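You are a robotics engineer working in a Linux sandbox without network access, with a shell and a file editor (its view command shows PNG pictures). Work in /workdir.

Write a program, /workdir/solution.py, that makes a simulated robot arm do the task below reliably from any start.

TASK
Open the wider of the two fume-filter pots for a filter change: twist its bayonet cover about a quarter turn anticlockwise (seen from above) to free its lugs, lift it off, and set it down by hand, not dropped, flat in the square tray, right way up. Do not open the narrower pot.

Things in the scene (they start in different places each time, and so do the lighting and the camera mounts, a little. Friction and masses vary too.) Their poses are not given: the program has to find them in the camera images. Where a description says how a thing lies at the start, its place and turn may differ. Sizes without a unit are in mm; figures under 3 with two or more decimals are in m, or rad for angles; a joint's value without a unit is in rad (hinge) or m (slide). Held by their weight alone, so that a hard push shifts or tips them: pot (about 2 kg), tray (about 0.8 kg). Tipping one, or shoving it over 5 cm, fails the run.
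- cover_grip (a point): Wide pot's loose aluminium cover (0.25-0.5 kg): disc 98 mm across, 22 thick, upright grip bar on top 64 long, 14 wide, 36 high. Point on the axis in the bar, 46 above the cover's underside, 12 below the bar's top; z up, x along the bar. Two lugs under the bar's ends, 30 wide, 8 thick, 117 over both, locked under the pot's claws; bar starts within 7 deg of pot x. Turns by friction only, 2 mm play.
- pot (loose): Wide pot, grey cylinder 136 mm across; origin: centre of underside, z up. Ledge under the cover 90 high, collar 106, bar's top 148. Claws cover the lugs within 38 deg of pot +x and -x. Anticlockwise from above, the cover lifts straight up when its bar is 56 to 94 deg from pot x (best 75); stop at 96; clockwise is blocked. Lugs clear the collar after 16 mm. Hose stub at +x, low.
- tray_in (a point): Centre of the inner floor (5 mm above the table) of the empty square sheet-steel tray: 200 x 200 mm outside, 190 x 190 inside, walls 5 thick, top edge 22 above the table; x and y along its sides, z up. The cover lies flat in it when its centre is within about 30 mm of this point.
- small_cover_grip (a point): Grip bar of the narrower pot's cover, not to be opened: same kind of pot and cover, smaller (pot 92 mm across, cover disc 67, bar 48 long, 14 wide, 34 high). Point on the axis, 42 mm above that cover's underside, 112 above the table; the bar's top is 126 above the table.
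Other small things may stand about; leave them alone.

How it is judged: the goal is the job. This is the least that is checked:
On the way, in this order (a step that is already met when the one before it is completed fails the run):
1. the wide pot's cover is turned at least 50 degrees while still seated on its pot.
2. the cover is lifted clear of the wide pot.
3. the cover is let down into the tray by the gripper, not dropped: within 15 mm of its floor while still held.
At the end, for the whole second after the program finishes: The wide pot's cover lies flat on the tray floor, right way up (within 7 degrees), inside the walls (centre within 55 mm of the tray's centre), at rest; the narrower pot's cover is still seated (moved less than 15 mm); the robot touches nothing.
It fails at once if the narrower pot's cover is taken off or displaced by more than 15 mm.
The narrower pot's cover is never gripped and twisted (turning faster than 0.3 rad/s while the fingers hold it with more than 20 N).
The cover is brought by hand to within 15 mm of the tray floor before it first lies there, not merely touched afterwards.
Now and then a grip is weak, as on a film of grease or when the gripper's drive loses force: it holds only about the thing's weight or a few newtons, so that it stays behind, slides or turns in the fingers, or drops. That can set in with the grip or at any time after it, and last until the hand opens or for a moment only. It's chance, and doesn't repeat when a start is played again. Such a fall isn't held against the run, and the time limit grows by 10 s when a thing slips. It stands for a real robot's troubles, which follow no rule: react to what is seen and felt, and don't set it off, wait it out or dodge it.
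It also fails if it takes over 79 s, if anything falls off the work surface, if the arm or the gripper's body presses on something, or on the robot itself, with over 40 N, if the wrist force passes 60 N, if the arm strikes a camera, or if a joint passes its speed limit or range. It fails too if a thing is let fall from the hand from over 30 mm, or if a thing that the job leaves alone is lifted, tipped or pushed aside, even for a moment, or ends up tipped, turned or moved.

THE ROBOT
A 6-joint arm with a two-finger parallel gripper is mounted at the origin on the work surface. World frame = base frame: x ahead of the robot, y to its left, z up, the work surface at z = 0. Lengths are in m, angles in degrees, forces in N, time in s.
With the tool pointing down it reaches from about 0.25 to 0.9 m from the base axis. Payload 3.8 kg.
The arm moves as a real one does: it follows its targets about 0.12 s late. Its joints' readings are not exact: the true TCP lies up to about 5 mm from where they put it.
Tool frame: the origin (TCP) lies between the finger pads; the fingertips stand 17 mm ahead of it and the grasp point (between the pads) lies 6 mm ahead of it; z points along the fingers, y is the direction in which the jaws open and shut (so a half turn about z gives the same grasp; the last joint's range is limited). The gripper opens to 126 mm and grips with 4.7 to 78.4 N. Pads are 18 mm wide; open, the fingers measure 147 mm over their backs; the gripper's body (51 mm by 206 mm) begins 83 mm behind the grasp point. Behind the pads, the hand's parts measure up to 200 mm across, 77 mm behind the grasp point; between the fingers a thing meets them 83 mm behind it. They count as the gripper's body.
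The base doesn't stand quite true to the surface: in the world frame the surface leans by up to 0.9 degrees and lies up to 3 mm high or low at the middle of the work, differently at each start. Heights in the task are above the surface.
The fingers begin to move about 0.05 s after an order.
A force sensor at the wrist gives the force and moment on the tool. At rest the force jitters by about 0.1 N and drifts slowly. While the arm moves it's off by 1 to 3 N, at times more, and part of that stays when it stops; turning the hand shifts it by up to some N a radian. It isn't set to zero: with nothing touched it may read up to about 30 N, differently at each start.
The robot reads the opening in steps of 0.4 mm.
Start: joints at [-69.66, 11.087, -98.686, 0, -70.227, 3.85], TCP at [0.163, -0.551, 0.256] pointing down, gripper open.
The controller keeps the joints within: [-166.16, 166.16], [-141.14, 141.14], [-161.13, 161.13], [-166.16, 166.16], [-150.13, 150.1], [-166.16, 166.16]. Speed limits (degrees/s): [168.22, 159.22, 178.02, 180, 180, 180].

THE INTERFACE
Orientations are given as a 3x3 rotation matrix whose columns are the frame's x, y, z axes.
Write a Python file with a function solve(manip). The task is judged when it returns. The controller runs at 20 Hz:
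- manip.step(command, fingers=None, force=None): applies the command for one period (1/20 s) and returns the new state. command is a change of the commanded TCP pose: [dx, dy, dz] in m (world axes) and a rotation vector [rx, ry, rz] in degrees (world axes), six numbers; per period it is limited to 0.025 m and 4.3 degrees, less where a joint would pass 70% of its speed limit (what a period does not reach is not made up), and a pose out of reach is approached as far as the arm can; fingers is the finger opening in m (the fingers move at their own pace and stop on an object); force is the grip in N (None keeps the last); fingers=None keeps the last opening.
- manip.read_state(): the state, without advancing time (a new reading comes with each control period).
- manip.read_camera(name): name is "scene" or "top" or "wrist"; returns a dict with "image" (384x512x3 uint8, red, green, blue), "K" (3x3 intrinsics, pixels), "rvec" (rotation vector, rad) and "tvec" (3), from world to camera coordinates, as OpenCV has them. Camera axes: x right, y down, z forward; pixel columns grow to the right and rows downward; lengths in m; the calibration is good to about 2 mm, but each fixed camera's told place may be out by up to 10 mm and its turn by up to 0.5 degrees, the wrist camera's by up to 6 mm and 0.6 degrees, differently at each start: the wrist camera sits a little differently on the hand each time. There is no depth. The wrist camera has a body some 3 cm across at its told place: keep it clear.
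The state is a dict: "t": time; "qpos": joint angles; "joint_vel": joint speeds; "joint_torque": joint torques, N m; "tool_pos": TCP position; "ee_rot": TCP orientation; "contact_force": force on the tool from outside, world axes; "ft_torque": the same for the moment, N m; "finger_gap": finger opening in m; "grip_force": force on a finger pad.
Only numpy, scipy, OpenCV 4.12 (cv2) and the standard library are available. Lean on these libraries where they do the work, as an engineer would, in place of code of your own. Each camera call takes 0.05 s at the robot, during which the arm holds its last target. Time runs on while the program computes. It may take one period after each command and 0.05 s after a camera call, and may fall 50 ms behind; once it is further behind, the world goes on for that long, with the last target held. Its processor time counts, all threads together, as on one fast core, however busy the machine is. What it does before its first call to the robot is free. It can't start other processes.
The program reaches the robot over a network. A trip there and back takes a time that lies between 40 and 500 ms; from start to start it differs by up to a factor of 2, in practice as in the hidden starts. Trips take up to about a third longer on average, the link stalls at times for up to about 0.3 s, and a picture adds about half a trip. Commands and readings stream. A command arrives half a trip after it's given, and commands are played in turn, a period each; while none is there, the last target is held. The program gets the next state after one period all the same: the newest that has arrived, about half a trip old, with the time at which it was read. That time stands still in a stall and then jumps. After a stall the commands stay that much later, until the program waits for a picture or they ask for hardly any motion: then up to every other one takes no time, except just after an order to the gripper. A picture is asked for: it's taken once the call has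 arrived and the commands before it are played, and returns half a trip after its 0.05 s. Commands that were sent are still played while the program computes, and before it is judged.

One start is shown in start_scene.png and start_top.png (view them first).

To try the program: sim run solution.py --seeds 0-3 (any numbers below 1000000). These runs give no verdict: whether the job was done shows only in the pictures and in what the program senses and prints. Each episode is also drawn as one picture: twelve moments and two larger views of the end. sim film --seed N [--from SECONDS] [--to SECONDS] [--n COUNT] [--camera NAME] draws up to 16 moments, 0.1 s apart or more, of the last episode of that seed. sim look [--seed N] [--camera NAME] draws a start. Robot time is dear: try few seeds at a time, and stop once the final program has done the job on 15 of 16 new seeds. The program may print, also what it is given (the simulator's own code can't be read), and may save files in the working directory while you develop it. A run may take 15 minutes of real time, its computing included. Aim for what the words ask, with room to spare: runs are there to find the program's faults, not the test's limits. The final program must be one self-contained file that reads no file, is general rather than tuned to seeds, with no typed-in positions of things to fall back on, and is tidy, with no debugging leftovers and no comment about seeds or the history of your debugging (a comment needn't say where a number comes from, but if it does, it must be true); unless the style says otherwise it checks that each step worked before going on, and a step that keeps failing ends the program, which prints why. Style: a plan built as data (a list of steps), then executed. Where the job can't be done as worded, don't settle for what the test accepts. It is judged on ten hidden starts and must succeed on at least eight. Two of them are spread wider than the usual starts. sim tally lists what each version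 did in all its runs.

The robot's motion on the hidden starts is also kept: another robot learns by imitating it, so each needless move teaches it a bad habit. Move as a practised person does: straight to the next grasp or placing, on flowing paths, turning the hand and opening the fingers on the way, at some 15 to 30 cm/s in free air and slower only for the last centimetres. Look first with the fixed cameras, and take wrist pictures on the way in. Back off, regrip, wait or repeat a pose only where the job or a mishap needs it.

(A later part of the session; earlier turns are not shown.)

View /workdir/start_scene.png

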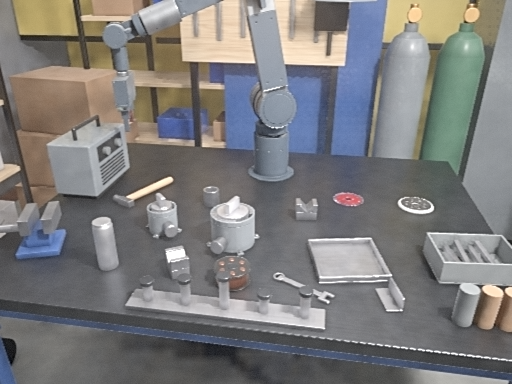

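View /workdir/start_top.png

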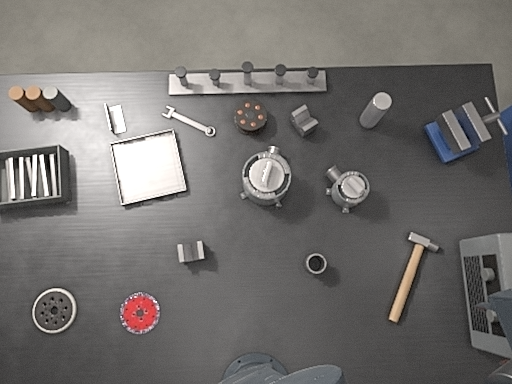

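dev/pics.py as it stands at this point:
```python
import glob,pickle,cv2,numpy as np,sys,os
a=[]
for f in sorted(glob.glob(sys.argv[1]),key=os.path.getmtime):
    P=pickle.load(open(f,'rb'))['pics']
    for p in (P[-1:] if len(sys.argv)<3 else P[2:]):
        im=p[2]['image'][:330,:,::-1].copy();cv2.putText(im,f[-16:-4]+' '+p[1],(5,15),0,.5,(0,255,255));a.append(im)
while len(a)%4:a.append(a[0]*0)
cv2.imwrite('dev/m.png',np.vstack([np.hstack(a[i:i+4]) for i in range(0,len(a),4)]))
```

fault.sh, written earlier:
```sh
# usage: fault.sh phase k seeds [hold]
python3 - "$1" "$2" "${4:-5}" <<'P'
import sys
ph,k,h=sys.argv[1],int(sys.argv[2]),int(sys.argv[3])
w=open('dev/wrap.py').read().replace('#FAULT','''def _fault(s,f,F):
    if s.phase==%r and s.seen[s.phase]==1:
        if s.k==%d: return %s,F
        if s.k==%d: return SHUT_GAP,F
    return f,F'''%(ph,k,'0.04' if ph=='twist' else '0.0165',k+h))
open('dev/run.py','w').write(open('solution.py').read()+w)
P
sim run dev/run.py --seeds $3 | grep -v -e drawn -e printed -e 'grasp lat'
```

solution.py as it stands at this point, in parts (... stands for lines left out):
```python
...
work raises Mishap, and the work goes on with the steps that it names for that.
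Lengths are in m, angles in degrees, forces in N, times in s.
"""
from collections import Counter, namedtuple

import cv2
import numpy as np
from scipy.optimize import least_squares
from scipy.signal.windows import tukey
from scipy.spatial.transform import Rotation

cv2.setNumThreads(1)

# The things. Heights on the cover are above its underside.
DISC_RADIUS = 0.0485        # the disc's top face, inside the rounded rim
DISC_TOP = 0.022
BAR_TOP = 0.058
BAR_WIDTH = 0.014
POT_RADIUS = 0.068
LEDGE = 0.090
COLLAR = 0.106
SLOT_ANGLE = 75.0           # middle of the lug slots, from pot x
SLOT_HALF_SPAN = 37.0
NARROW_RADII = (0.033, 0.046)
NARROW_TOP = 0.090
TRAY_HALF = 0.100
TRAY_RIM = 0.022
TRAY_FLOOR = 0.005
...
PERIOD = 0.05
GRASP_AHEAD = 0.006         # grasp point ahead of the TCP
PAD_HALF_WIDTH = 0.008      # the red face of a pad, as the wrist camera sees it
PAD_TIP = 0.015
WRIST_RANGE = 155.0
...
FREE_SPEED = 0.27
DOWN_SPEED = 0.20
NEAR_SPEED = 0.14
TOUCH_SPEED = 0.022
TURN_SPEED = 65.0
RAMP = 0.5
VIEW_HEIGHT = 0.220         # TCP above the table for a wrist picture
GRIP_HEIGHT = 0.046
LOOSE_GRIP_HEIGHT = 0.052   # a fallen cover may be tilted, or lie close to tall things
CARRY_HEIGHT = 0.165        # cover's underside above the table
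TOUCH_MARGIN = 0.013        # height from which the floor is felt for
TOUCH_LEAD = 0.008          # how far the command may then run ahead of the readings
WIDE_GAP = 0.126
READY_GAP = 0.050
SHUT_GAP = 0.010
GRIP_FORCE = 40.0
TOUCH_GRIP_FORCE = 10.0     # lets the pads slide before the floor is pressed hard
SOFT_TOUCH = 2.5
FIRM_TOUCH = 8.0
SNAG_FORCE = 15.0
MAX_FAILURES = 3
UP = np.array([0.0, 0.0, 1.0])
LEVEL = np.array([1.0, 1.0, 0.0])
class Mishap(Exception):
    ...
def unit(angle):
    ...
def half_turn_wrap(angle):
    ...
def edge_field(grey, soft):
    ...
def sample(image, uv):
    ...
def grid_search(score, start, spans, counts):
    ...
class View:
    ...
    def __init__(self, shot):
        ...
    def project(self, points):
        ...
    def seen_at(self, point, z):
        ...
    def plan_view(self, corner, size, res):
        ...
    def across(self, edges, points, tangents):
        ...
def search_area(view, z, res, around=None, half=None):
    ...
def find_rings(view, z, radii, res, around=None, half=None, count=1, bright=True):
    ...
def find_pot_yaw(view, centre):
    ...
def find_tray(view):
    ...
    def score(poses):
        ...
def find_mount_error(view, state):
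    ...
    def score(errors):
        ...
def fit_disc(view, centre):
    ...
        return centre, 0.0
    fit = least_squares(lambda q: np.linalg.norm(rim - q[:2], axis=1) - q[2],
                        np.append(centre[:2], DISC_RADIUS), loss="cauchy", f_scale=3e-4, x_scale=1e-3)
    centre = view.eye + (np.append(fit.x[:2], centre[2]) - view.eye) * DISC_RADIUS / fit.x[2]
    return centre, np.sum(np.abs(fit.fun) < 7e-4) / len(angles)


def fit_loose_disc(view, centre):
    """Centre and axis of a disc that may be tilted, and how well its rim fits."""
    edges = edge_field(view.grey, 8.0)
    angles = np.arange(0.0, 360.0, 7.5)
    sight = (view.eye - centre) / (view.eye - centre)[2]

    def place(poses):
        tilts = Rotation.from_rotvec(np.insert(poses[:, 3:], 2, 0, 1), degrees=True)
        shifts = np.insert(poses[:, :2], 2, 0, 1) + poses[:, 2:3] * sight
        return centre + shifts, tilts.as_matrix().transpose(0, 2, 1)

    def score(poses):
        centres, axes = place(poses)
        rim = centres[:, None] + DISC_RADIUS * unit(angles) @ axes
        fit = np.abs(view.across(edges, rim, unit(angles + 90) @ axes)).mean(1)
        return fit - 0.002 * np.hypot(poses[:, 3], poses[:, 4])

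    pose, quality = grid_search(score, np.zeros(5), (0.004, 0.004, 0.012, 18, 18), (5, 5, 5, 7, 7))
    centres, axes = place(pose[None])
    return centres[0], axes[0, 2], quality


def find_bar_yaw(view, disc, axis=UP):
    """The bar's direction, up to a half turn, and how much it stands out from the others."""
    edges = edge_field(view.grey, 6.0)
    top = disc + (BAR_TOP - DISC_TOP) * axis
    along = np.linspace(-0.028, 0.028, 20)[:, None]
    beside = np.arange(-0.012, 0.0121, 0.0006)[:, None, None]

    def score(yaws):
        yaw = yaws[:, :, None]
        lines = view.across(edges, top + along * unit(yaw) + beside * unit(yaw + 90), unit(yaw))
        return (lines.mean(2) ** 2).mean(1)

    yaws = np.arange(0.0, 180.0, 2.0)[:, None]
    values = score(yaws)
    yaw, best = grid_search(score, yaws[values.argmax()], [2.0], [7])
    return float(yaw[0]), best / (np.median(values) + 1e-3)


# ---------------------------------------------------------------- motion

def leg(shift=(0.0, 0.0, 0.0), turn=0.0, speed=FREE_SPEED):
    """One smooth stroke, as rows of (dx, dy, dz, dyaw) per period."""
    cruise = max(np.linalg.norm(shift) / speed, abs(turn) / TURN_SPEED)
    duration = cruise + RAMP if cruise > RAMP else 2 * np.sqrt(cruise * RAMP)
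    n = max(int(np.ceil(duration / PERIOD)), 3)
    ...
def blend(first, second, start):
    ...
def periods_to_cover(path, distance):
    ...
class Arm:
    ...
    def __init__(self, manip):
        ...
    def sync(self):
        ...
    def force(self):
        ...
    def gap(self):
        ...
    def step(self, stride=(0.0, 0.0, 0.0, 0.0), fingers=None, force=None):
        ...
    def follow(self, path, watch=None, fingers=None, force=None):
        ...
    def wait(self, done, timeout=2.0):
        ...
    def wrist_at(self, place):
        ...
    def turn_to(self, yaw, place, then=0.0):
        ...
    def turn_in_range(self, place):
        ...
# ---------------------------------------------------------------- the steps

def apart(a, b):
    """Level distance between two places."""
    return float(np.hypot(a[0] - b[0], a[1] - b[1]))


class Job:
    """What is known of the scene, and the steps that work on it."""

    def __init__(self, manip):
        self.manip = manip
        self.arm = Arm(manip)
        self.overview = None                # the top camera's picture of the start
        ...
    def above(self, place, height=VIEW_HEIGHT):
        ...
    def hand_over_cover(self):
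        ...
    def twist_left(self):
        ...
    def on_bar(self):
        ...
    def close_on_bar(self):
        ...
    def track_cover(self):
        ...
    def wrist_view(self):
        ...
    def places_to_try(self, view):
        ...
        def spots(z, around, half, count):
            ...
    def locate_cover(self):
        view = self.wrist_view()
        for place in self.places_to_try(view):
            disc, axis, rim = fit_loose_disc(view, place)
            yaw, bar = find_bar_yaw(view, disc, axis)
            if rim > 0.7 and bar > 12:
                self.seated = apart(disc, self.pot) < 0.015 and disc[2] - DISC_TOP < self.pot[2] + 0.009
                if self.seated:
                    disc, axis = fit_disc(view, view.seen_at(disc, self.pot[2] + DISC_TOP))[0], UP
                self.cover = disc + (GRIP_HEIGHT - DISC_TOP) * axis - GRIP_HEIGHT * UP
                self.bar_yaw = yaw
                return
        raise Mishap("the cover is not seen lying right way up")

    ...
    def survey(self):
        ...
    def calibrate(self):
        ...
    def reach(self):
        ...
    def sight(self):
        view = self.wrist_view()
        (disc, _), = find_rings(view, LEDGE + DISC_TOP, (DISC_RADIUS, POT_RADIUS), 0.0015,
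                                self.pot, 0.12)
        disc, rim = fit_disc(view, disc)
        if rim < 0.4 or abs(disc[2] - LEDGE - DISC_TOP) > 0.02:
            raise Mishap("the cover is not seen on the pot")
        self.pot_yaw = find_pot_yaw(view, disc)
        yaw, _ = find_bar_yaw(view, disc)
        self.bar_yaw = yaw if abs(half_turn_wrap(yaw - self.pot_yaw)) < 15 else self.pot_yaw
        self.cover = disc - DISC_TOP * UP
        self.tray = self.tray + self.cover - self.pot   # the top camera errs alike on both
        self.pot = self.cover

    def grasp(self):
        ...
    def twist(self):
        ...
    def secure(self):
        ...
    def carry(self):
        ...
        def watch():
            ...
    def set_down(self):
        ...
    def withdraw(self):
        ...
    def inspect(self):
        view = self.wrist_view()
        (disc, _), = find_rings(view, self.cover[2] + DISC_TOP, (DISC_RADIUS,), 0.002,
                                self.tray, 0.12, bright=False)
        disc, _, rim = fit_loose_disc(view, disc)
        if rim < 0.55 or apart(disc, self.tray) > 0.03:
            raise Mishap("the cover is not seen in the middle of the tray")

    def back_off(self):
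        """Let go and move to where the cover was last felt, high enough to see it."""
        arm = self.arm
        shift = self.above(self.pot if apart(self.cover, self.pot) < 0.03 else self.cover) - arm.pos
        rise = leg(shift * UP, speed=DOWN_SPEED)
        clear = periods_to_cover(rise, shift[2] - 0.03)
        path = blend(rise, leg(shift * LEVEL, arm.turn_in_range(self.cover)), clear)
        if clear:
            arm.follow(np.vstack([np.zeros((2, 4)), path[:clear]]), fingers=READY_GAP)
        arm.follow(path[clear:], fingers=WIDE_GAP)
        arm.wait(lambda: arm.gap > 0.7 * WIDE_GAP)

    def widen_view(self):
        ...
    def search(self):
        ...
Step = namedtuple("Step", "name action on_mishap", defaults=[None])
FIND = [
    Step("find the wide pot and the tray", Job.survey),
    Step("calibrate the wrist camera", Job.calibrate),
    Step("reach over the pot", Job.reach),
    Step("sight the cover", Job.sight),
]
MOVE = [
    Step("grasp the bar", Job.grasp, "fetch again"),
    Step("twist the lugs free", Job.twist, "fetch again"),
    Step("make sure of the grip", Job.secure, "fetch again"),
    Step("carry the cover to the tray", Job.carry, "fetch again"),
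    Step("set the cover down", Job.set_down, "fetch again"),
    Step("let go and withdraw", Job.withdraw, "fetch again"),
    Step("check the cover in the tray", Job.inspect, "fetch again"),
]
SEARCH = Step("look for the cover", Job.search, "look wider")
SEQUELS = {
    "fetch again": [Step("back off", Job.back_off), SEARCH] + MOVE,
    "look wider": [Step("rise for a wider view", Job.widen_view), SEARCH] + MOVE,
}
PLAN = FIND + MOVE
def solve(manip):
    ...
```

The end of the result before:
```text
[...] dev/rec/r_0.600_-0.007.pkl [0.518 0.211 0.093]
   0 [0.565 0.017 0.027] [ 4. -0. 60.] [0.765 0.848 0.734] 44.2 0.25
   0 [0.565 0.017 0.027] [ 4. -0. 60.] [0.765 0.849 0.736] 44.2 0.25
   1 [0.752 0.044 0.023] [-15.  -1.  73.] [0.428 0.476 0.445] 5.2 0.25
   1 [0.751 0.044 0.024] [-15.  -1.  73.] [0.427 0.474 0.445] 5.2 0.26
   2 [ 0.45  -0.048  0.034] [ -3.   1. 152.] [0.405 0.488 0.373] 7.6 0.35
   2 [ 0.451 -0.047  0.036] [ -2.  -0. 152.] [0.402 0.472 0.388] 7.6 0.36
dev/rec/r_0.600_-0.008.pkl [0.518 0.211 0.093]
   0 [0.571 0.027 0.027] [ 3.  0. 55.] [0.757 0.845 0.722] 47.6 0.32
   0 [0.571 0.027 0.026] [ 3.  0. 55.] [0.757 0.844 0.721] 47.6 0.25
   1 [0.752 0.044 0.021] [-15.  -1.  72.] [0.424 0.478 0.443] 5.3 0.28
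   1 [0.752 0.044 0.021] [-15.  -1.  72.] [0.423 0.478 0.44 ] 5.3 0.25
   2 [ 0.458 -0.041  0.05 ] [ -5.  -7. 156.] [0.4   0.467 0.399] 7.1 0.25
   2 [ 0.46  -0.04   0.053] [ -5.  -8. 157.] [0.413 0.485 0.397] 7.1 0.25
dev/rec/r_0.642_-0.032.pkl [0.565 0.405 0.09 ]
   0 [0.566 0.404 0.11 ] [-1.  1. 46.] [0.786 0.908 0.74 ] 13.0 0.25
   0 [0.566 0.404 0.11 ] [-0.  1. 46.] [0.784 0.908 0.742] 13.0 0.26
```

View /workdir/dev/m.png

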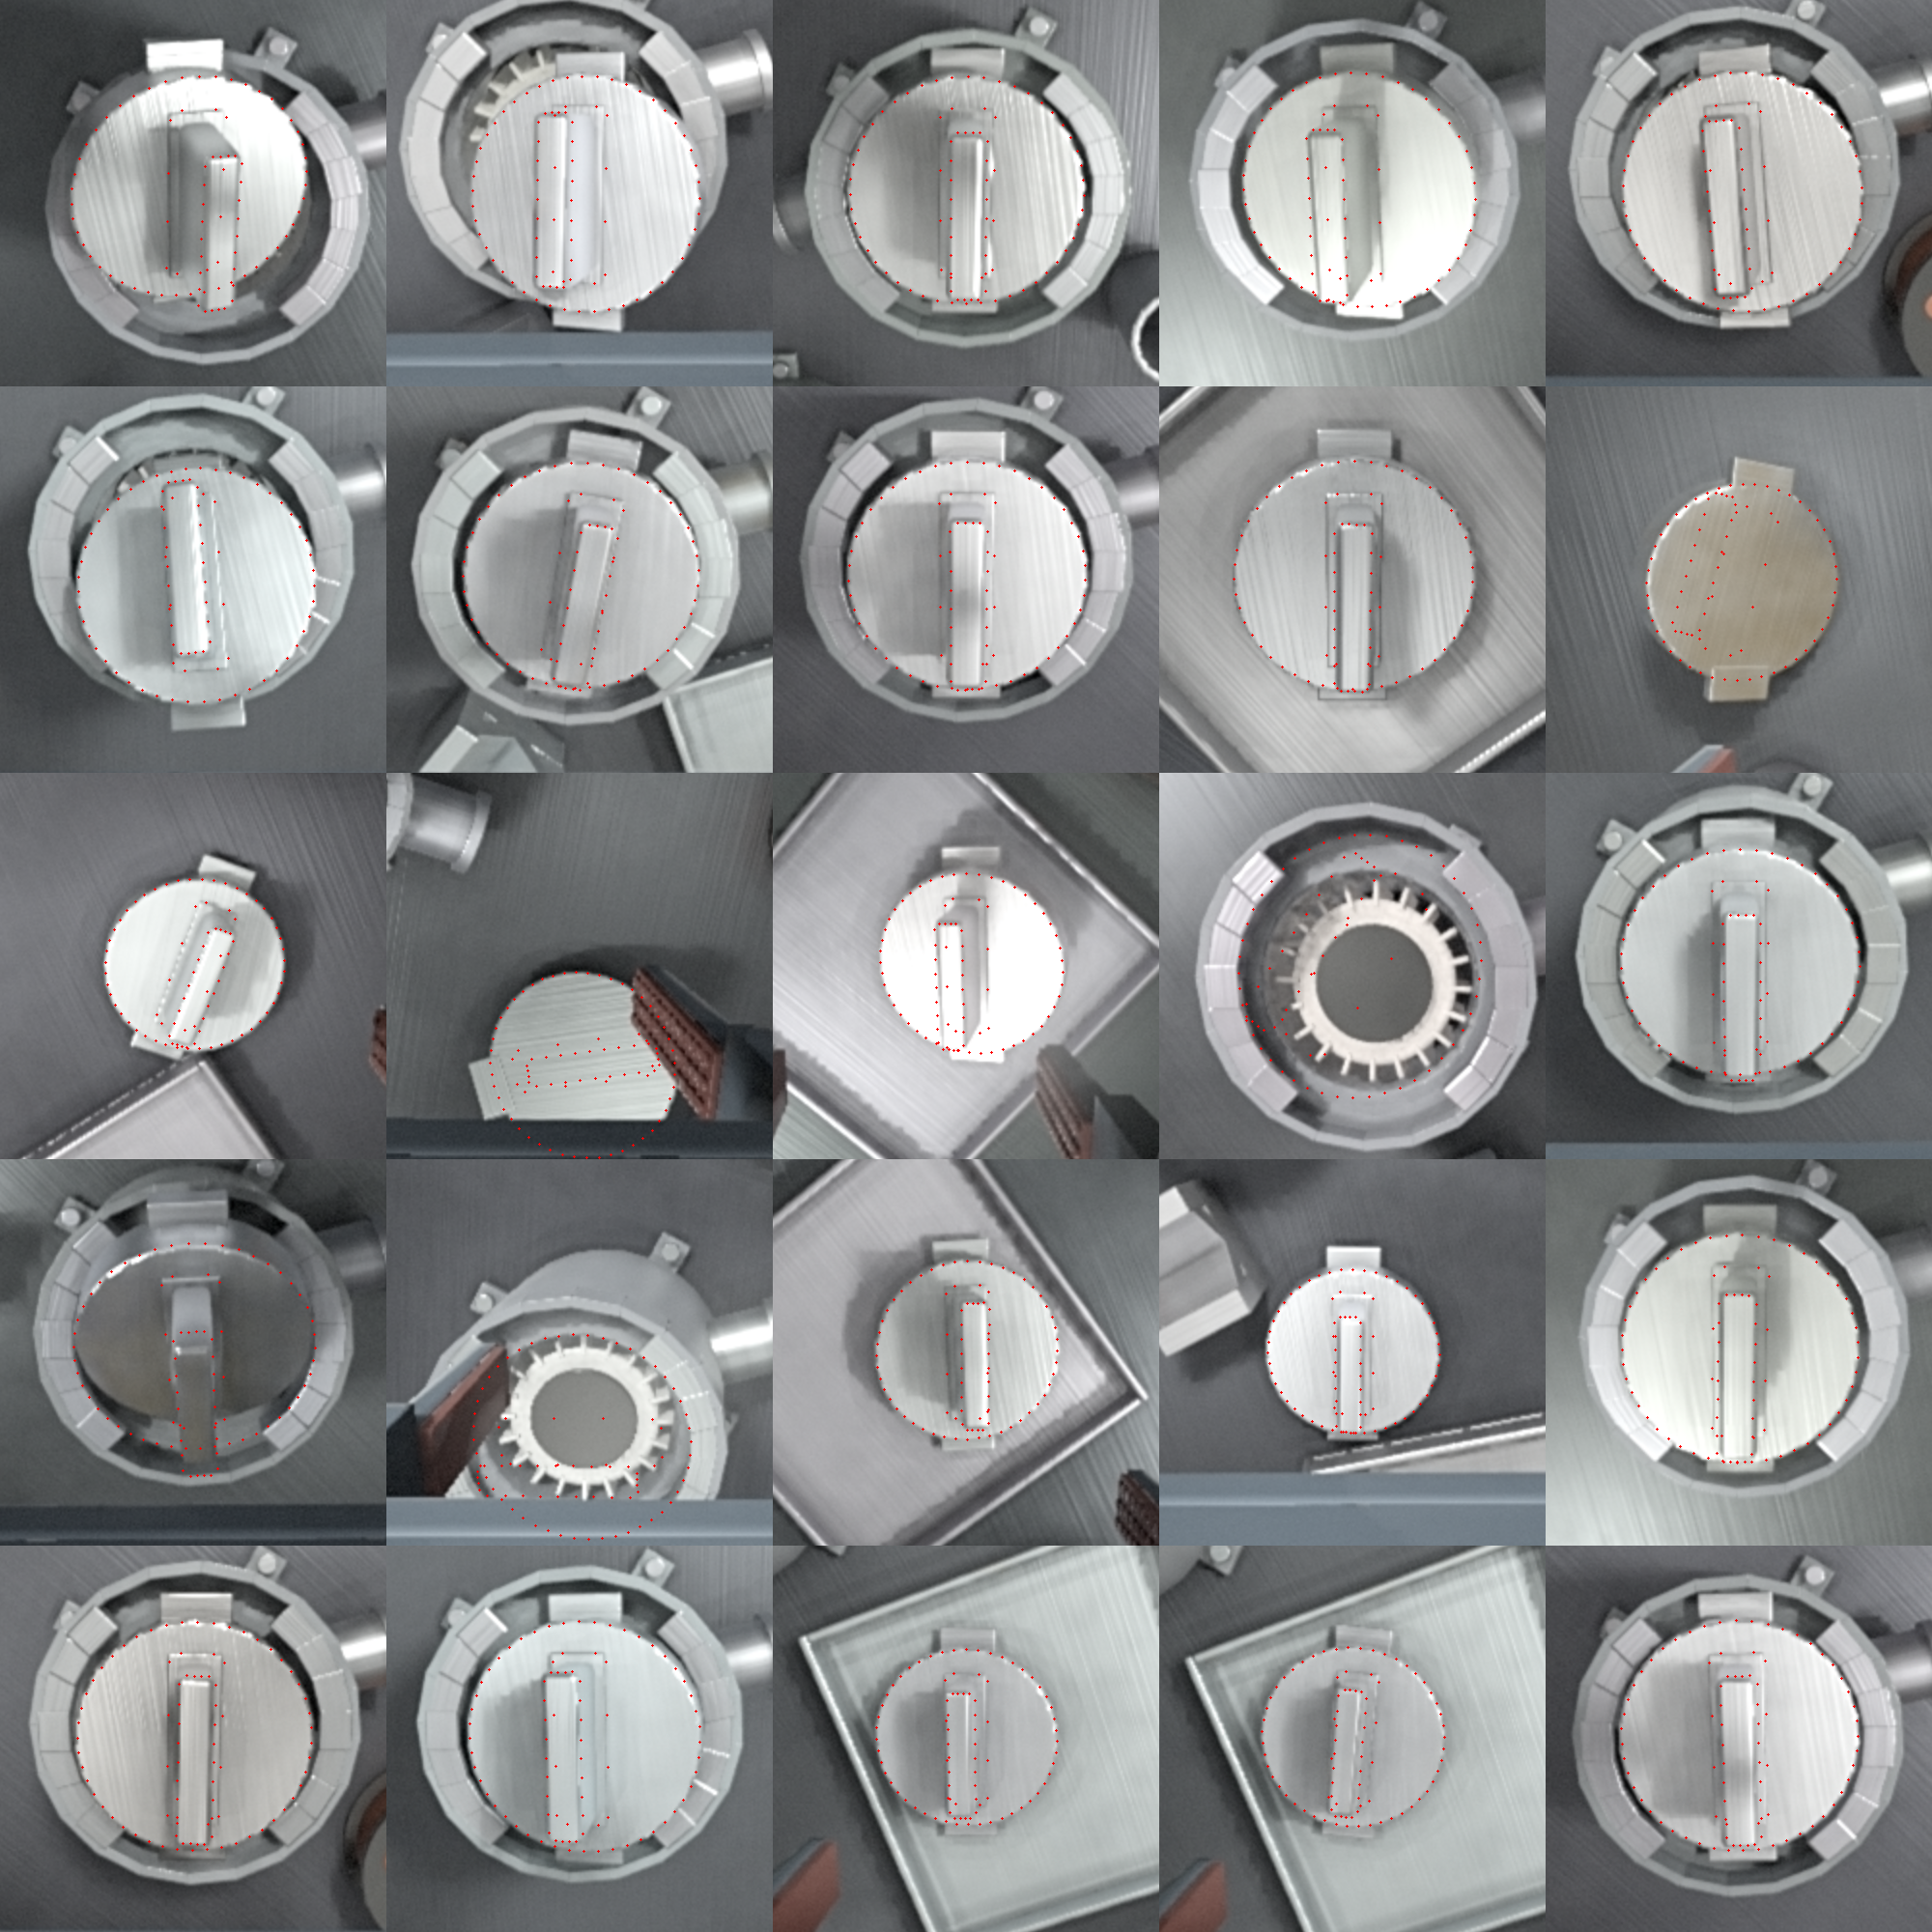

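```bash
cd /workdir; python3 - <<'E'
exec(open('dev/ed.py').read())
rep("import least_squares","import differential_evolution, least_squares")
between("def fit_loose_disc","def find_bar_yaw",'''def cover_outline():
    """Points and tangents on the disc's rim, the bar's top and its foot, about the disc's top."""
    angles = np.arange(0.0, 360.0, 7.5)
    rows = np.hstack([DISC_RADIUS * unit(angles), unit(angles + 90)]).tolist()
    for a, b, z, n in ((0.0315, 0.0065, 0.0355, 9), (0.036, 0.011, 0.0015, 4)):
        for side in (-1, 1):
            rows += [(x, side * b, z, 1, 0, 0) for x in np.linspace(-0.9 * a, 0.9 * a, n)]
            rows += [(side * a, y, z, 0, 1, 0) for y in np.linspace(-0.6 * b, 0.6 * b, n // 2)]
    return np.hsplit(np.array(rows), 2)


def fit_loose_cover(view, centre, yaw):
    """Disc centre and axes (as rows) of a cover that may be tilted, and how well it fits."""
    edges = edge_field(view.grey, 8.0)
    points, tangents = cover_outline()
    sight = (view.eye - centre) / (view.eye - centre)[2]

    def place(poses):
        shifts = np.insert(poses[:, :2], 2, 0, 1) + poses[:, 2:3] * sight
        tilts = Rotation.from_rotvec(np.insert(poses[:, 3:5], 2, 0, 1), degrees=True)
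        turns = Rotation.from_euler("z", poses[:, 5:], degrees=True)
        return centre + shifts, (tilts * turns).as_matrix().transpose(0, 2, 1)

    def cost(columns):
        centres, axes = place(columns.T)
        fit = np.abs(view.across(edges, centres[:, None] + points @ axes, tangents @ axes))
        return 0.001 * np.hypot(columns[3], columns[4]) - fit.mean(1)

    bounds = [(-0.006, 0.006)] * 2 + [(-0.014, 0.024)] + [(-30, 30)] * 2 + [(yaw - 8, yaw + 8)]
    best = differential_evolution(cost, bounds, strategy="rand1bin", mutation=(0.3, 0.7),
                                  recombination=0.9, popsize=25, maxiter=70, tol=0, polish=False,
                                  vectorized=True, updating="deferred", rng=0)
    centres, axes = place(best.x[None])
    return centres[0], axes[0], -best.fun


''')
rep('''def find_bar_yaw(view, disc, axis=UP):
    """The bar's direction, up to a half turn, and how much it stands out from the others."""''','''def find_bar_yaw(view, disc):
    """The bar's direction, up to a half turn, from the straight edges along its top."""''')
rep("(BAR_TOP - DISC_TOP) * axis\n    along","(BAR_TOP - DISC_TOP) * UP\n    along")
between("    values = score(yaws)\n","# ---------------------------------------------------------------- motion",'''    yaw, _ = grid_search(score, yaws[score(yaws).argmax()], [2.0], [7])
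    return float(yaw[0])


''')
between("            disc, axis, rim = fit_loose_disc(view, place)","        raise Mishap(\"the cover is not seen lying",'''            disc, axes, quality = fit_loose_cover(view, place, find_bar_yaw(view, place))
            if quality > 0.67:
                self.cover = disc + (GRIP_HEIGHT - DISC_TOP) * axes[2] - GRIP_HEIGHT * UP
                self.bar_yaw = np.degrees(np.arctan2(axes[0, 1], axes[0, 0]))
                self.seated = (is_flat(axes) and apart(self.cover, self.pot) < 0.02
                               and abs(self.cover[2] - self.pot[2]) < 0.009)
                return
''')
rep("        yaw, _ = find_bar_yaw(view, disc)\n        self.bar_yaw = yaw if","        yaw = find_bar_yaw(view, disc)\n        self.bar_yaw = yaw if")
between("        disc, _, rim = fit_loose_disc(view, disc)","    def back_off",'''        disc, axes, quality = fit_loose_cover(view, disc, self.arm.yaw)
        if quality < 0.55 or apart(disc, self.tray) > 0.03 or not is_flat(axes):
            raise Mishap("the cover is not seen lying flat in the middle of the tray")

''')
rep("class Job:",'''def is_flat(axes):
    return axes[2, 2] > np.cos(np.radians(7.0))


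class Job:''')
rep("find_rings(view, self.cover[2] + DISC_TOP, (DISC_RADIUS,)","find_rings(view, self.tray[2] + DISC_TOP, (DISC_RADIUS,)")
save()
E
bash dev/fault.sh carry 16 24-25; bash dev/fault.sh carry 15 20-21; bash dev/fault.sh carry 17 22-22; python3 dev/pics.py 'dev/r_*' all
```

View /workdir/dev/m.png

```text
seed 24: ran (25.72 s, 0.85 s of it while the program computed)
  peaks (forces smoothed over 0.04 s; joint_speed as a share of its limit): {'wrist_N': 19.78, 'joint_speed': 0.34}
    Could not carry the cover to the tray: the cover slipped from the fingers.
    Could not grasp the bar: the fingers did not close on the bar.
    Could not grasp the bar: the fingers did not close on the bar.
    Could not grasp the bar: the fingers did not close on the bar.
    Giving up: that step failed 3 times.
    survey@0.0 calibrate@0.4 reach@0.8 sight@4.8 grasp@5.2 twist@6.7 carry@8.4 back_off@10.0 search@11.2 grasp@11.9 back_off@15.0 search@16.0 grasp@16.5 back_off@19.6 search@20.6 grasp@21.2
       log 0.471_-0.036 {'mount_error': [0.0053, 0.0056, -0.0004], 'pot': [0.421, 0.3481, 0.0932], 'pot_yaw': 0.0, 'cover': [0.4168, 0.3375, 0.0969], 'bar_yaw': 73.4414, 'seated': np.False_}
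seed 25: ran (24.19 s, 0.69 s of it while the program computed)
  peaks (forces smoothed over 0.04 s; joint_speed as a share of its limit): {'wrist_N': 9.24, 'joint_speed': 0.34}
    Could not carry the cover to the tray: the cover slipped from the fingers.
    Could not grasp the bar: the fingers did not close on the bar.
    Could not grasp the bar: the fingers did not close on the bar.
    Could not grasp the bar: the fingers did not close on the bar.
    Giving up: that step failed 3 times.
    survey@0.0 calibrate@0.3 reach@0.7 sight@3.5 grasp@3.9 twist@5.4 carry@7.1 back_off@8.6 search@9.8 grasp@10.4 back_off@13.5 search@14.5 grasp@15.1 back_off@18.1 search@19.2 grasp@19.6
       log 0.467_0.209 {'mount_error': [0.0051, -0.0024, -0.0011], 'pot': [0.5348, -0.0468, 0.0915], 'pot_yaw': 169.0, 'cover': [0.5361, -0.041, 0.097], 'bar_yaw': 61.3875, 'seated': np.False_}
2 run
seed 20: ran (27.74 s, 1.28 s of it while the program computed)
  peaks (forces smoothed over 0.04 s; joint_speed as a share of its limit): {'wrist_N': 11.82, 'joint_speed': 0.35}
    Could not carry the cover to the tray: the cover slipped from the fingers.
    Could not grasp the bar: the fingers did not close on the bar.
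    Could not grasp the bar: the fingers did not close on the bar.
    Could not grasp the bar: the fingers did not close on the bar.
    Giving up: that step failed 3 times.
    survey@0.0 calibrate@0.6 reach@1.1 sight@5.2 grasp@5.8 twist@7.5 carry@9.1 back_off@10.7 search@11.9 grasp@12.8 back_off@15.8 search@16.9 grasp@17.9 back_off@21.0 search@22.2 grasp@23.0
       log 0.530_-0.317 {'mount_error': [0.0006, -0.0006, 0.0032], 'pot': [0.4622, 0.3917, 0.0861], 'pot_yaw': 1.0, 'cover': [0.453, 0.3901, 0.0879], 'bar_yaw': 76.0238, 'seated': np.False_}
seed 21: ran (19.16 s, 0.67 s of it while the program computed)
  peaks (forces smoothed over 0.04 s; joint_speed as a share of its limit): {'wrist_N': 20.45, 'joint_speed': 0.35}
    Could not carry the cover to the tray: the cover slipped from the fingers.
    The cover lies in the tray.
    survey@0.0 calibrate@0.4 reach@0.8 sight@4.4 grasp@4.8 twist@6.3 carry@8.0 back_off@9.4 search@10.6 grasp@11.2 carry@12.7 set_down@15.4 withdraw@16.3 inspect@17.3
       log 0.542_-0.221 {'mount_error': [0.0006, 0.0014, 0.0011], 'pot': [0.6988, 0.0573, 0.0888], 'pot_yaw': 146.0, 'cover': [0.5418, -0.2217, 0.0073], 'bar_yaw': 46.496, 'seated': np.False_}
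2 run
seed 22: ran (20.08 s, 0.62 s of it while the program computed)
  peaks (forces smoothed over 0.04 s; joint_speed as a share of its limit): {'wrist_N': 20.39, 'joint_speed': 0.35}
    Could not carry the cover to the tray: the cover slipped from the fingers.
    The cover lies in the tray.
    survey@0.0 calibrate@0.4 reach@0.8 sight@4.0 grasp@4.4 twist@6.1 carry@7.7 back_off@9.4 search@10.7 grasp@11.4 secure@12.9 carry@13.0 set_down@15.9 withdraw@17.1 inspect@18.1
       log 0.577_-0.296 {'mount_error': [0.0002, -0.0016, -0.0025], 'pot': [0.5593, 0.0536, 0.0884], 'pot_yaw': 13.0, 'cover': [0.5768, -0.2964, 0.0029], 'bar_yaw': 93.062, 'seated': np.False_}
1 run
```

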